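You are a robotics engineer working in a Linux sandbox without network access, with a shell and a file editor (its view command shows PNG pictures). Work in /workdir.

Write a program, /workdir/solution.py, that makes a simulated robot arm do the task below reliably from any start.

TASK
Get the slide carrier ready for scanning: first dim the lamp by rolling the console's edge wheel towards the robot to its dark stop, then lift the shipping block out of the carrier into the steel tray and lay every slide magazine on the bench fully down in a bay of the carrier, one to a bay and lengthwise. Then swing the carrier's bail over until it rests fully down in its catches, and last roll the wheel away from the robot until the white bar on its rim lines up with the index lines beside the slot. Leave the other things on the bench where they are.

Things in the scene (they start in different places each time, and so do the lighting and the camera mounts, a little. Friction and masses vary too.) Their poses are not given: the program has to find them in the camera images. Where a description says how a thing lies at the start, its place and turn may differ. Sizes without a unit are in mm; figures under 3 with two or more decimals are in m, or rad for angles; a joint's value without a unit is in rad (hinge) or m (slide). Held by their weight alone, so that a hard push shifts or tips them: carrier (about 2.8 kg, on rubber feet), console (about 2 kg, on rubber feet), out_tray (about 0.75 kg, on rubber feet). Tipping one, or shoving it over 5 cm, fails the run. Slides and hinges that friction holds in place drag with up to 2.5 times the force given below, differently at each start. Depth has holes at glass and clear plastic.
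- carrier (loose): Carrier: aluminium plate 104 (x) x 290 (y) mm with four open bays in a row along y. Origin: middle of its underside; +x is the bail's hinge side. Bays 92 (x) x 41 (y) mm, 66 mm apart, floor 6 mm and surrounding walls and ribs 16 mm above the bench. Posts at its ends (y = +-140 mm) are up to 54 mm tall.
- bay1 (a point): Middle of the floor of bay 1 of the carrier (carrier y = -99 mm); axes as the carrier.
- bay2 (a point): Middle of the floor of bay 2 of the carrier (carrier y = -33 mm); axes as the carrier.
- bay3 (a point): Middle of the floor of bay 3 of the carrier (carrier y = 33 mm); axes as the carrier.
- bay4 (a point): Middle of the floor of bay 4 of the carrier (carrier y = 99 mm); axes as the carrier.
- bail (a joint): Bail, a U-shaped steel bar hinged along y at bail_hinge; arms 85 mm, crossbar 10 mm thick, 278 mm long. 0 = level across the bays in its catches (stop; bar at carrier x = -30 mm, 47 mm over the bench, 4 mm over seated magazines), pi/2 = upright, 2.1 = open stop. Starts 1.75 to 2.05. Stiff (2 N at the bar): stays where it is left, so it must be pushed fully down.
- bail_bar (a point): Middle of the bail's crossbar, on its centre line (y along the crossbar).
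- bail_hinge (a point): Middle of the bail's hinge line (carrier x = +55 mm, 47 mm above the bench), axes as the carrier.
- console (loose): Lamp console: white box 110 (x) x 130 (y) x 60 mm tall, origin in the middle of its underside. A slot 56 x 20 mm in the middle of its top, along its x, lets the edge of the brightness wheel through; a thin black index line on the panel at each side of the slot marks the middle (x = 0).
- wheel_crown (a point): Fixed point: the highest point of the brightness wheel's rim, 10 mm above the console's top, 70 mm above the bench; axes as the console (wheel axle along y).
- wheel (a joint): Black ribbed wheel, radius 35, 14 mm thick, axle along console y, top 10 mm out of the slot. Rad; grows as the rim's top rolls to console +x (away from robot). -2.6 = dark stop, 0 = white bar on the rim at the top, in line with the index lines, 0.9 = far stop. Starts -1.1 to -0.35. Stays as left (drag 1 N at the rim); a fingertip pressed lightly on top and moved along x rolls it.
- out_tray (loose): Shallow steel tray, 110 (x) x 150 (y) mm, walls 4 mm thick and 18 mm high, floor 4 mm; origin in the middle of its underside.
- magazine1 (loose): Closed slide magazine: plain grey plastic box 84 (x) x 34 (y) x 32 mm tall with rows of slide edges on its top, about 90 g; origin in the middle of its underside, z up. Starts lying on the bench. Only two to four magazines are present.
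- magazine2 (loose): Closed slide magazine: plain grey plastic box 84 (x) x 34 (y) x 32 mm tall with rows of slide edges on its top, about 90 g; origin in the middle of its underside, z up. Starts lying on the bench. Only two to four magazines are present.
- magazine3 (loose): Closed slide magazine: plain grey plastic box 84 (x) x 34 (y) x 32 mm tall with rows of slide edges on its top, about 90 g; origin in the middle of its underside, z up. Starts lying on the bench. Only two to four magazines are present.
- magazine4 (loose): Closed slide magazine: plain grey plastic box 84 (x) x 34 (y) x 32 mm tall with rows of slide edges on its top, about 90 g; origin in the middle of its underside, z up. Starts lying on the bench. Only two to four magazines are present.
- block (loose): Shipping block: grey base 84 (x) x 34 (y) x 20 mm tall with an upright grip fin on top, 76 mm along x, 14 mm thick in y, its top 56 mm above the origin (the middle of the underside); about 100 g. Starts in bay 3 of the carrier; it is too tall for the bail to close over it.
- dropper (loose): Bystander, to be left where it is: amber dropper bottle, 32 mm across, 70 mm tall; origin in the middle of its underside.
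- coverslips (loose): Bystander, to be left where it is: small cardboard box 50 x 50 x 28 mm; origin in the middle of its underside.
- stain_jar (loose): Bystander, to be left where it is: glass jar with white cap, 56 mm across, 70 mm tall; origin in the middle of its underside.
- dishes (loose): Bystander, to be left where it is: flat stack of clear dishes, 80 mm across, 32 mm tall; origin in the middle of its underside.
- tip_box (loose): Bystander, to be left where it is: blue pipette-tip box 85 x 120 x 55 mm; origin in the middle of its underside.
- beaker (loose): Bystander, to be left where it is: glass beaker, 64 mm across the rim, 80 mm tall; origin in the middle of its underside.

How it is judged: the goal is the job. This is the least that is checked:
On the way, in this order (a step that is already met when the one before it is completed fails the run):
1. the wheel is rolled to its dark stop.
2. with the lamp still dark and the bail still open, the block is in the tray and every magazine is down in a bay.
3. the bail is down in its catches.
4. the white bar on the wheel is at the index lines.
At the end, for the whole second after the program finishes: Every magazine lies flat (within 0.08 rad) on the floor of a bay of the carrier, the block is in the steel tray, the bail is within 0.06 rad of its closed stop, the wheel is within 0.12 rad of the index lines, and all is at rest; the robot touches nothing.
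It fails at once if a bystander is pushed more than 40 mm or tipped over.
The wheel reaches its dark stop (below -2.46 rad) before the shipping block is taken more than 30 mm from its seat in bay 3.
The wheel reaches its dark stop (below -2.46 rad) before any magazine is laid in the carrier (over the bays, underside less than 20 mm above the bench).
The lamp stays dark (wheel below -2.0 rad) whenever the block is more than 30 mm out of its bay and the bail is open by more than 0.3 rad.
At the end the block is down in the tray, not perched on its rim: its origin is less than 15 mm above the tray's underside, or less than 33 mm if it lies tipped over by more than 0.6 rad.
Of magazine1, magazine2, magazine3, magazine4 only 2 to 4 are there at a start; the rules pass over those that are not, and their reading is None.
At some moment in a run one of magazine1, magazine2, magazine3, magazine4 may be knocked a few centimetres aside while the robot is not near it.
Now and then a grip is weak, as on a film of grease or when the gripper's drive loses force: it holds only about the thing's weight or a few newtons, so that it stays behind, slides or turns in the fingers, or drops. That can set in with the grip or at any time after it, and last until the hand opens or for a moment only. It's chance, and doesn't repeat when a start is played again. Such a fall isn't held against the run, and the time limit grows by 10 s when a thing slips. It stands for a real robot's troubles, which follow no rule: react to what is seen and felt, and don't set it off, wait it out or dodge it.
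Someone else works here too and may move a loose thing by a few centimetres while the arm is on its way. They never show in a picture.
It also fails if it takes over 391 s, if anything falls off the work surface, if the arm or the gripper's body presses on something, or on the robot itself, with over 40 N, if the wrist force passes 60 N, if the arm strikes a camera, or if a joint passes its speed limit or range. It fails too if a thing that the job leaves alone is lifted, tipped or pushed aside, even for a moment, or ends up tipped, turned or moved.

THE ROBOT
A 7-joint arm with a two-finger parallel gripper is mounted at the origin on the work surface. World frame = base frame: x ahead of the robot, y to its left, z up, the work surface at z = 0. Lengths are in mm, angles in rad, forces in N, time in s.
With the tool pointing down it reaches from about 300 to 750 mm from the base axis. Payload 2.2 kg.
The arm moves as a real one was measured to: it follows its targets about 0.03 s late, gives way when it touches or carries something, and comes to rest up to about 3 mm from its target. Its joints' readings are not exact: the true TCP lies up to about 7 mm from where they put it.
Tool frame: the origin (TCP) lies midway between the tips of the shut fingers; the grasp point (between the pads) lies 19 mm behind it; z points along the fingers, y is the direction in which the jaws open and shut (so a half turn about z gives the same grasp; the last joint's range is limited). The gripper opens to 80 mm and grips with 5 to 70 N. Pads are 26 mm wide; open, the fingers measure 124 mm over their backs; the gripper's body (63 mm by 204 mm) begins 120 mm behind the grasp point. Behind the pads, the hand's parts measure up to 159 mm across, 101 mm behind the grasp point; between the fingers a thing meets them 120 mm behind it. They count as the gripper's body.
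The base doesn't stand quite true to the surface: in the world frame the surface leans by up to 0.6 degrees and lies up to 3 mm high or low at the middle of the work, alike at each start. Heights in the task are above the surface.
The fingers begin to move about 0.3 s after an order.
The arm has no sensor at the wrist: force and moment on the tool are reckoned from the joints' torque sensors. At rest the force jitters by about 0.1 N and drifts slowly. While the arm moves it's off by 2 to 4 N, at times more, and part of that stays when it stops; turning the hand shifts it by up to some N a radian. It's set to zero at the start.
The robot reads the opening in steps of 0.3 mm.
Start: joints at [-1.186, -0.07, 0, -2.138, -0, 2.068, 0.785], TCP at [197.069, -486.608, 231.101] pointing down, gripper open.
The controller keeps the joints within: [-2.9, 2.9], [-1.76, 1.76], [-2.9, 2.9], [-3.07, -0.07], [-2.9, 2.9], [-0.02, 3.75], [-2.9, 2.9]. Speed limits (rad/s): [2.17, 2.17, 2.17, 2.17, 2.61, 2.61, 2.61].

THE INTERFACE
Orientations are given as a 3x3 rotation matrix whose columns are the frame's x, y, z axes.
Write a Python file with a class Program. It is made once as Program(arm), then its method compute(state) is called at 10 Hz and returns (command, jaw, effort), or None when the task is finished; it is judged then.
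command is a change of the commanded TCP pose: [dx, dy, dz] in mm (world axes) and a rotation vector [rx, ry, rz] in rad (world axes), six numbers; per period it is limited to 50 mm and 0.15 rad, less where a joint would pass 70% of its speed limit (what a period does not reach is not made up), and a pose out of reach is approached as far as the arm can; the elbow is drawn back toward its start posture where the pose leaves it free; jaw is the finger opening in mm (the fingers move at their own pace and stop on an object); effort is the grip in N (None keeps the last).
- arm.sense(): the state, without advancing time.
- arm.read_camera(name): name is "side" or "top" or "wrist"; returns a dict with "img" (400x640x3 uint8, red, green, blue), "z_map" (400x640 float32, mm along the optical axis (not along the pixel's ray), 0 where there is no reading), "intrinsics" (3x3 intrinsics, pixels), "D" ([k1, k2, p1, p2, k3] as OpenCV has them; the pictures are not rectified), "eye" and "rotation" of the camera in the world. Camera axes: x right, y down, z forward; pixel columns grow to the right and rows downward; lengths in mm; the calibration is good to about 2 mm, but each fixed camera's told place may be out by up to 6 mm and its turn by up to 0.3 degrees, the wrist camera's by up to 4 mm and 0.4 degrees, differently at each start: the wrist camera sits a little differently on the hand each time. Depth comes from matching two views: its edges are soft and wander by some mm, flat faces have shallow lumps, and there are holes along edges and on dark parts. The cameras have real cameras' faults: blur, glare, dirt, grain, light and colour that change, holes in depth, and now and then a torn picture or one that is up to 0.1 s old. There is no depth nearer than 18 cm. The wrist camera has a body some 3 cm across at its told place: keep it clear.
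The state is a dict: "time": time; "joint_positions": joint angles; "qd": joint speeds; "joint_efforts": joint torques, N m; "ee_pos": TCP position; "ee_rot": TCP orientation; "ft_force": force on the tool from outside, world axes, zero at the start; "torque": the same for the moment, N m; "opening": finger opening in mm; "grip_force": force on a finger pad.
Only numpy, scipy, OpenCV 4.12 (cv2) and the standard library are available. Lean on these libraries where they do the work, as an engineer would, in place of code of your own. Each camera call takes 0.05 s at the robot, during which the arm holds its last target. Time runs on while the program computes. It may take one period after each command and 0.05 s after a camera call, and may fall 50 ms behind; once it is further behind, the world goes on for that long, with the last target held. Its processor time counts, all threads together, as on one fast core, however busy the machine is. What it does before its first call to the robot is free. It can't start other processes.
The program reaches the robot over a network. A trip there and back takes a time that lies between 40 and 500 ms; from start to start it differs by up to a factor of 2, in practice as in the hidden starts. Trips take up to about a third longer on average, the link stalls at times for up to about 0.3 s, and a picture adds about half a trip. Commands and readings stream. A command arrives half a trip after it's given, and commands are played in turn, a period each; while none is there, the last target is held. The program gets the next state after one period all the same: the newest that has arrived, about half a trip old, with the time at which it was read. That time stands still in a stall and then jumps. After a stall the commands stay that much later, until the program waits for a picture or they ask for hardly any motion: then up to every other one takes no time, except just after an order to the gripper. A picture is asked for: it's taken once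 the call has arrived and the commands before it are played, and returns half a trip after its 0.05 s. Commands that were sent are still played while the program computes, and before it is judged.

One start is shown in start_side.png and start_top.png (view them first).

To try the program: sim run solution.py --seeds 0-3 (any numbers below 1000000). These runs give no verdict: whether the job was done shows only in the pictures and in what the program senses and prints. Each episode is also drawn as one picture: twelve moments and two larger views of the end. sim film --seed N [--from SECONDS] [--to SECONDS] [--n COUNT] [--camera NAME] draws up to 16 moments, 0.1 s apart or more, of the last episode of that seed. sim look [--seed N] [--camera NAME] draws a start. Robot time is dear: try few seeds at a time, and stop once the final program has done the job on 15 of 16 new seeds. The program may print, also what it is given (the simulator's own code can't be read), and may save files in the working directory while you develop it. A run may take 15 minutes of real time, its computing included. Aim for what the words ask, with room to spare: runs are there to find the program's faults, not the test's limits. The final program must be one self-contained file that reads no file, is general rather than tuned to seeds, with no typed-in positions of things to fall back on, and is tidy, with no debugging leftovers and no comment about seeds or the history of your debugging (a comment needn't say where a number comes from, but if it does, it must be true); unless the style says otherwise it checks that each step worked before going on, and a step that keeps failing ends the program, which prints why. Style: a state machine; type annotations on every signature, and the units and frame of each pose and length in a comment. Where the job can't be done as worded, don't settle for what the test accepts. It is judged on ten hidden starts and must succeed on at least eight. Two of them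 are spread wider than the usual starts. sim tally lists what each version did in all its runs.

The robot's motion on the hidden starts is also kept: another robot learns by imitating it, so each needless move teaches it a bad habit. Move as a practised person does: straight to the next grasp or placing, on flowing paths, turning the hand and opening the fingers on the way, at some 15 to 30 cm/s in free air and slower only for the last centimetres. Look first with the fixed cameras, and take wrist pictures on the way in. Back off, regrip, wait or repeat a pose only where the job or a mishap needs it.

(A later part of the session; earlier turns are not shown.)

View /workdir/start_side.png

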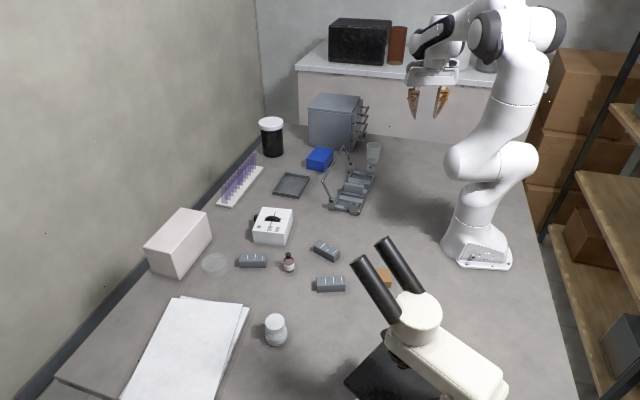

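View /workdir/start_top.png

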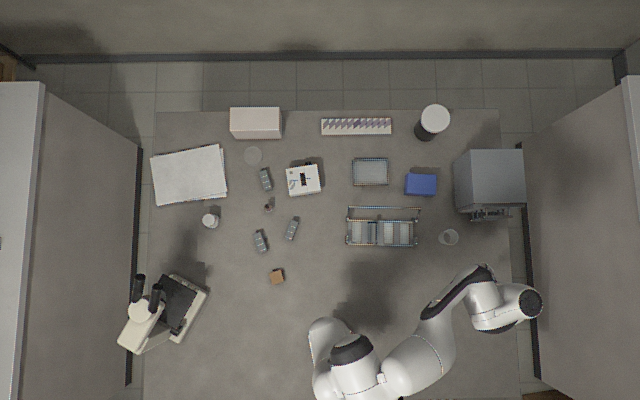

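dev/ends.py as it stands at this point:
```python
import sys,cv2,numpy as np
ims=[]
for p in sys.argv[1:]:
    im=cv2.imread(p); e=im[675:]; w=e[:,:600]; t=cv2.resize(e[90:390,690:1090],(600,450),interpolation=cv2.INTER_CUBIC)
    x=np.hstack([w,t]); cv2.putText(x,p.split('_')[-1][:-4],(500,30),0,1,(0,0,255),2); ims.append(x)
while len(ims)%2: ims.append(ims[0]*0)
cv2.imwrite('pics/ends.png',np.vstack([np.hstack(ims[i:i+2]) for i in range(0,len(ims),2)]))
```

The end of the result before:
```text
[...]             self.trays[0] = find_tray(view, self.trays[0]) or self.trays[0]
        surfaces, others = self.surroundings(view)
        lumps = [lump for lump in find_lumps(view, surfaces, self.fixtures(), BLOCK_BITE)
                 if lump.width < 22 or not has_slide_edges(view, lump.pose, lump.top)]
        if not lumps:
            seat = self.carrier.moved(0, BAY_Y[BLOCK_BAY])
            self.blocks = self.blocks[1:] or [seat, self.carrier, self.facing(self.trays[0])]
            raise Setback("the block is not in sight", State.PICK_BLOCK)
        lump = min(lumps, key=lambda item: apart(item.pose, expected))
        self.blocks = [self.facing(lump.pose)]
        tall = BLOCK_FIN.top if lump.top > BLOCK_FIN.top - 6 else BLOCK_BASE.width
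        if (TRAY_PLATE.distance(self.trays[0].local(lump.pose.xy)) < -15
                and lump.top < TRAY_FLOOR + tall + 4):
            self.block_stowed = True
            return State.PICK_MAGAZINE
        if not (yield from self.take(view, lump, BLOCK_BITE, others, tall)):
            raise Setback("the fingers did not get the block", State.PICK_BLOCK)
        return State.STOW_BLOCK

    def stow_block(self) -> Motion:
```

```bash
cd /workdir && md5sum solution.py && sim run solution.py --seeds 101,105-107 2>&1 | tee runs1.txt | tail -60; python3 dev/ends.py $(grep -o '/workdir/pics/film[^ ]*png' runs1.txt)
```

View /workdir/pics/ends.png

```text
5e180a0790ae825213ed0b967c7ea281  solution.py
seed 101: ran (78.72 s, 0.42 s of it while the program computed)
  peaks (forces smoothed over 0.04 s; joint_speed as a share of its limit): {'wrist_N': 12.43, 'joint_speed': 0.56}; upsets: ['magazine2 knocked at 28.5 s']
  printed:
    45.6 s, SEAT_MAGAZINE: the magazine slipped out of the fingers
    49.9 s, SEAT_MAGAZINE: the magazine slipped out of the fingers
    76.9 s: done, 3 magazines loaded.
seed 105: ran (84.44 s, 0.34 s of it while the program computed)
  peaks (forces smoothed over 0.04 s; joint_speed as a share of its limit): {'wrist_N': 12.36, 'joint_speed': 0.5}; upsets: ['magazine1 was moved 29 mm at 3.8 s', 'magazine2 knocked at 27.3 s']
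  printed:
    82.5 s: done, 4 magazines loaded.
seed 106: ran (74.47 s, 0.41 s of it while the program computed)
  peaks (forces smoothed over 0.04 s; joint_speed as a share of its limit): {'wrist_N': 9.57, 'joint_speed': 0.47}; upsets: ['magazine1 knocked at 42.2 s']
  printed:
    45.3 s, PICK_MAGAZINE: the magazine lies too far aside to judge the grasp
    72.5 s: done, 3 magazines loaded.
seed 107: ran (58.5 s, 0.44 s of it while the program computed)
  peaks (forces smoothed over 0.04 s; joint_speed as a share of its limit): {'wrist_N': 10.05, 'joint_speed': 0.46}; upsets: ['magazine1 knocked at 49.1 s']
  printed:
    56.7 s: done, 2 magazines loaded.
seed 101 drawn, picture: /workdir/pics/film_47_101.png
seed 105 drawn, picture: /workdir/pics/film_47_105.png
seed 106 drawn, picture: /workdir/pics/film_47_106.png
seed 107 drawn, picture: /workdir/pics/film_47_107.png
4 run
```

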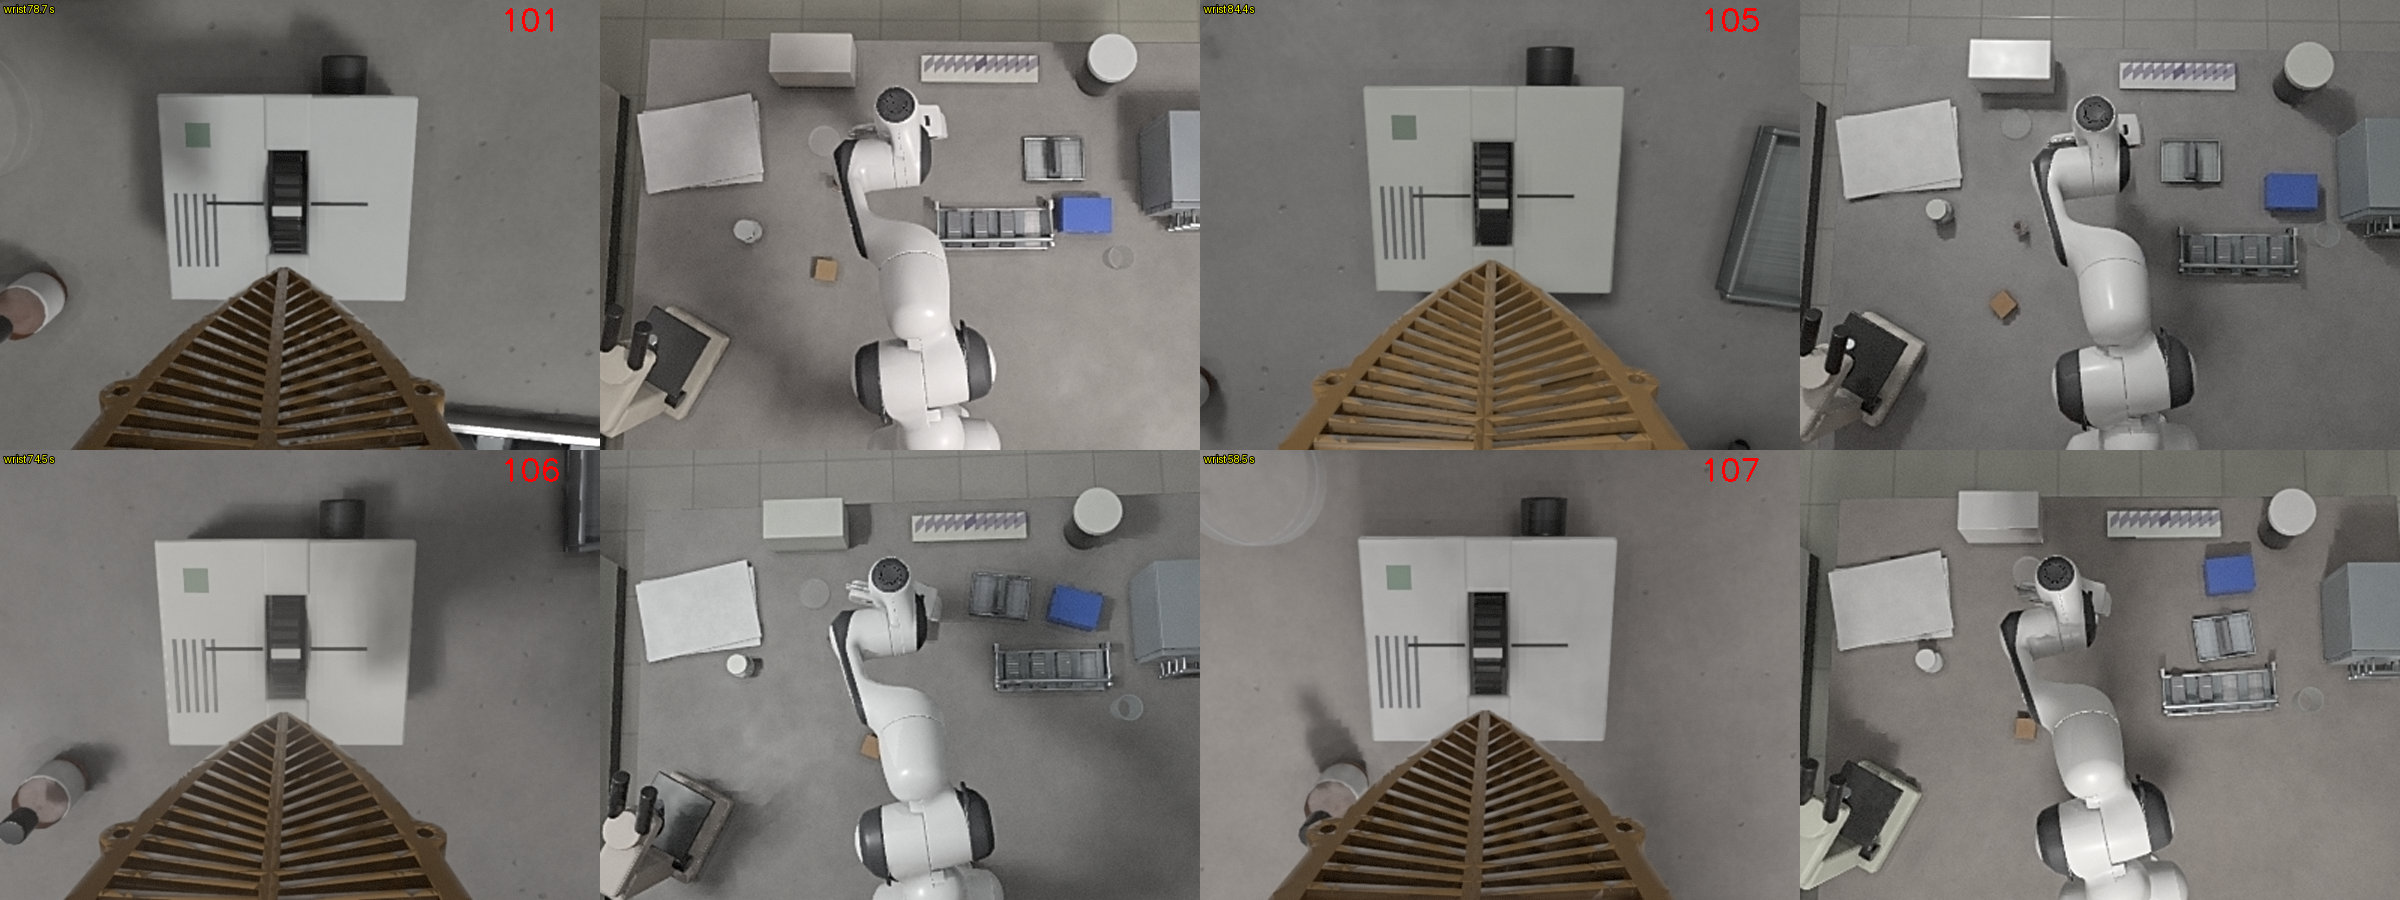

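```bash
cd /workdir && sim film --seed 101 --from 43.6 --to 55.6 --n 16 --camera wrist; sim tally | tail -3
```

```text
picture: /workdir/pics/part_2_101.png
version 15, dev/injA.py: 1 runs, on seeds 6; peak wrist force 11 N, highest fall 49 mm, largest shift of a thing to be left alone 0 mm
version 16, solution.py: 4 runs, on seeds 101-104; peak wrist force 14 N, highest fall 0 mm, largest shift of a thing to be left alone 10 mm
version 17, solution.py as it stands: 4 runs, on seeds 101,105-107; peak wrist force 12 N, highest fall 0 mm, largest shift of a thing to be left alone 0 mm
```

View /workdir/pics/part_2_101.png

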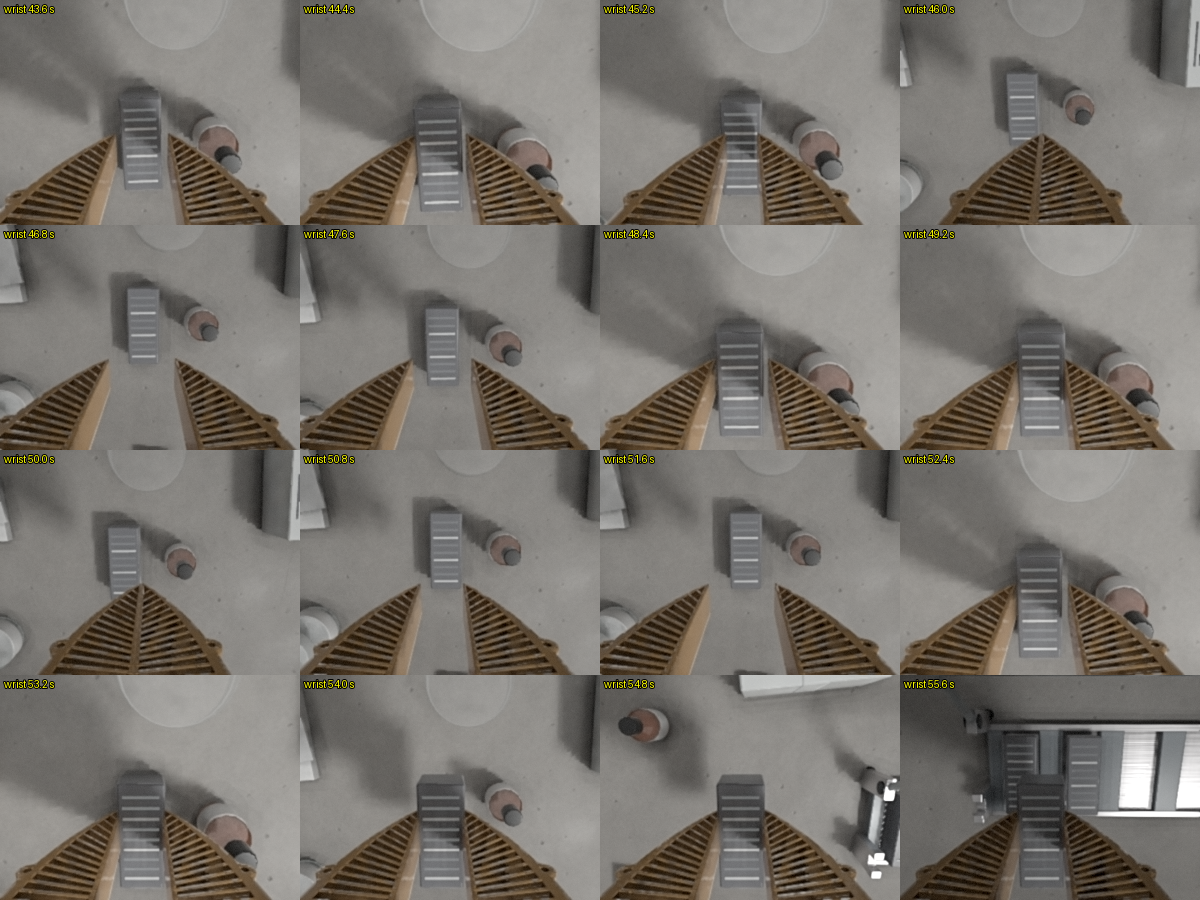

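```bash
cd /workdir && for s in 102 103 104; do sim film --seed $s --from 0 --to 57 --n 2 --camera top; sim look --seed $s --camera top; done; ls -t pics | head -8; python3 -c "
import cv2,glob,os
for p in sorted(glob.glob('pics/*'),key=os.path.getmtime)[-6:]: print(p,cv2.imread(p).shape)"
```

```text
picture: /workdir/pics/part_3_102.png
picture: /workdir/pics/look_2.png
picture: /workdir/pics/part_4_103.png
picture: /workdir/pics/look_3.png
picture: /workdir/pics/part_5_104.png
picture: /workdir/pics/look_4.png
look_4.png
part_5_104.png
look_3.png
part_4_103.png
look_2.png
part_3_102.png
part_2_101.png
ends.png
pics/part_3_102.png (450, 1200, 3)
pics/look_2.png (400, 640, 3)
pics/part_4_103.png (450, 1200, 3)
pics/look_3.png (400, 640, 3)
pics/part_5_104.png (450, 1200, 3)
pics/look_4.png (400, 640, 3)
```

```bash
cd /workdir && python3 -c "
import cv2,numpy as np
R=[]
for p in ('part_3_102','part_4_103','part_5_104'):
    im=cv2.imread('pics/'+p+'.png'); a,b=im[100:340,90:490],im[100:340,690:1090]
    d=np.clip(128+2*(b.astype(int)-a),0,255).astype(np.uint8)
    R.append(cv2.resize(np.hstack([a,b,d]),None,fx=1.7,fy=1.7,interpolation=cv2.INTER_CUBIC))
cv2.imwrite('pics/w.png',np.vstack(R))"
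```

View /workdir/pics/w.png

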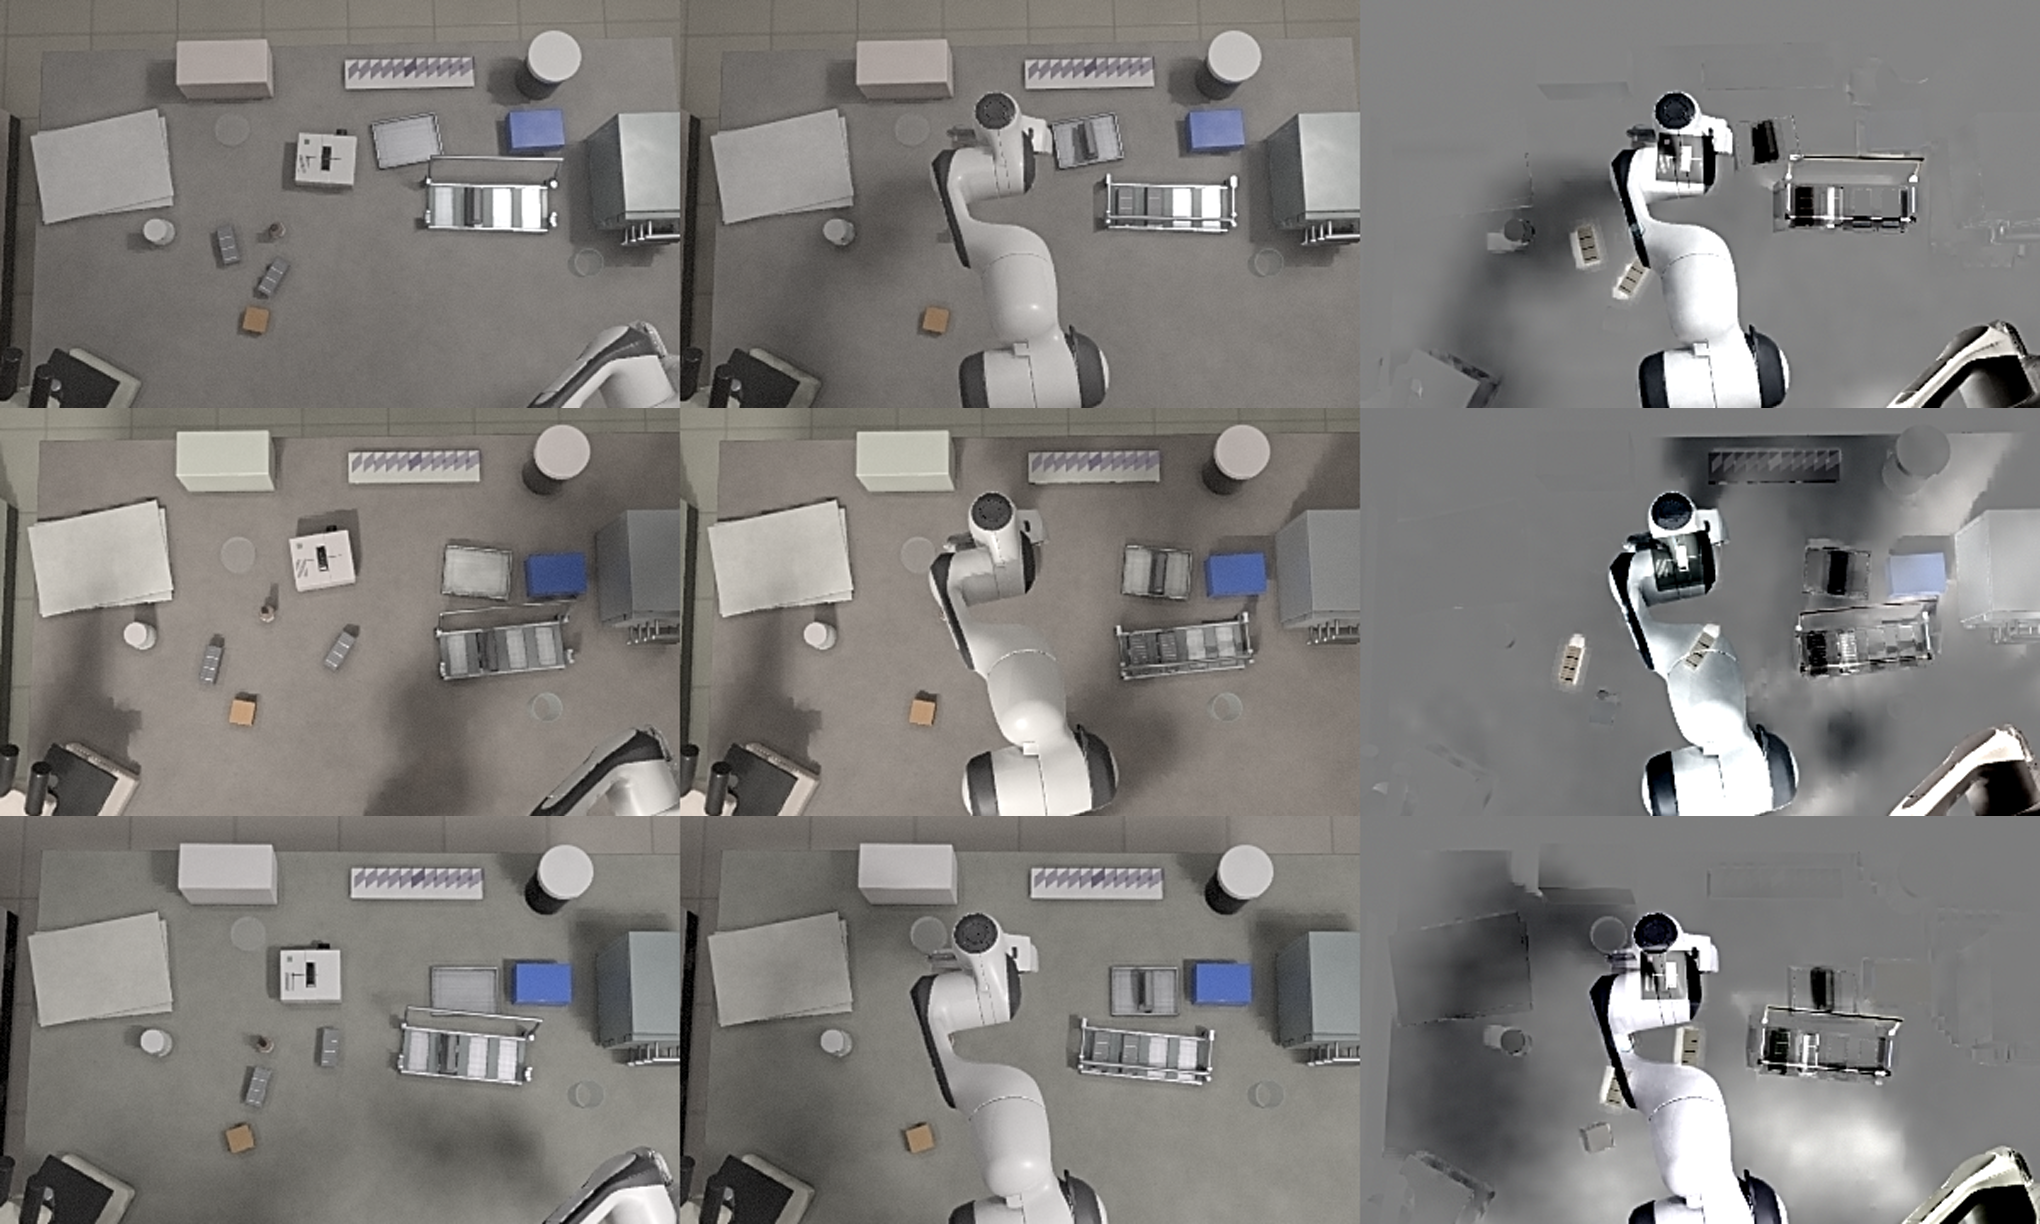

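```bash
cd /workdir && cat > dev/strip.py <<'E'
import subprocess,sys,cv2,numpy as np
def frames(seed,ts,cam='top'):
    out=[]
    for a,b in zip(ts[::2],ts[1::2]):
        p=subprocess.run(f'sim film --seed {seed} --from {a} --to {b} --n 2 --camera {cam}',shell=True,capture_output=True,text=True).stdout.split()[-1]
        im=cv2.imread(p); out+=[im[:,:600],im[:,600:]]
    return out
if __name__=='__main__':
    R=[]
    for seed,ts in((102,[0,13,21.5,30,38,44]),(103,[0,14,23,32,42,48]),(104,[0,14,22,29,38,44])):
        F=[cv2.resize(f[170:310,190:300],None,fx=3,fy=3,interpolation=cv2.INTER_CUBIC) for f in frames(seed,ts)]
        for f,t in zip(F,ts):
            cv2.putText(f,f'{seed} {t}',(5,20),0,.7,(0,0,255),2)
            for x in range(0,330,30):
                for y in range(0,420,30): cv2.circle(f,(x,y),1,(0,255,255),-1)
        R.append(np.hstack(F))
    cv2.imwrite('pics/w.png',np.vstack(R))
E
python3 dev/strip.py
```

View /workdir/pics/w.png

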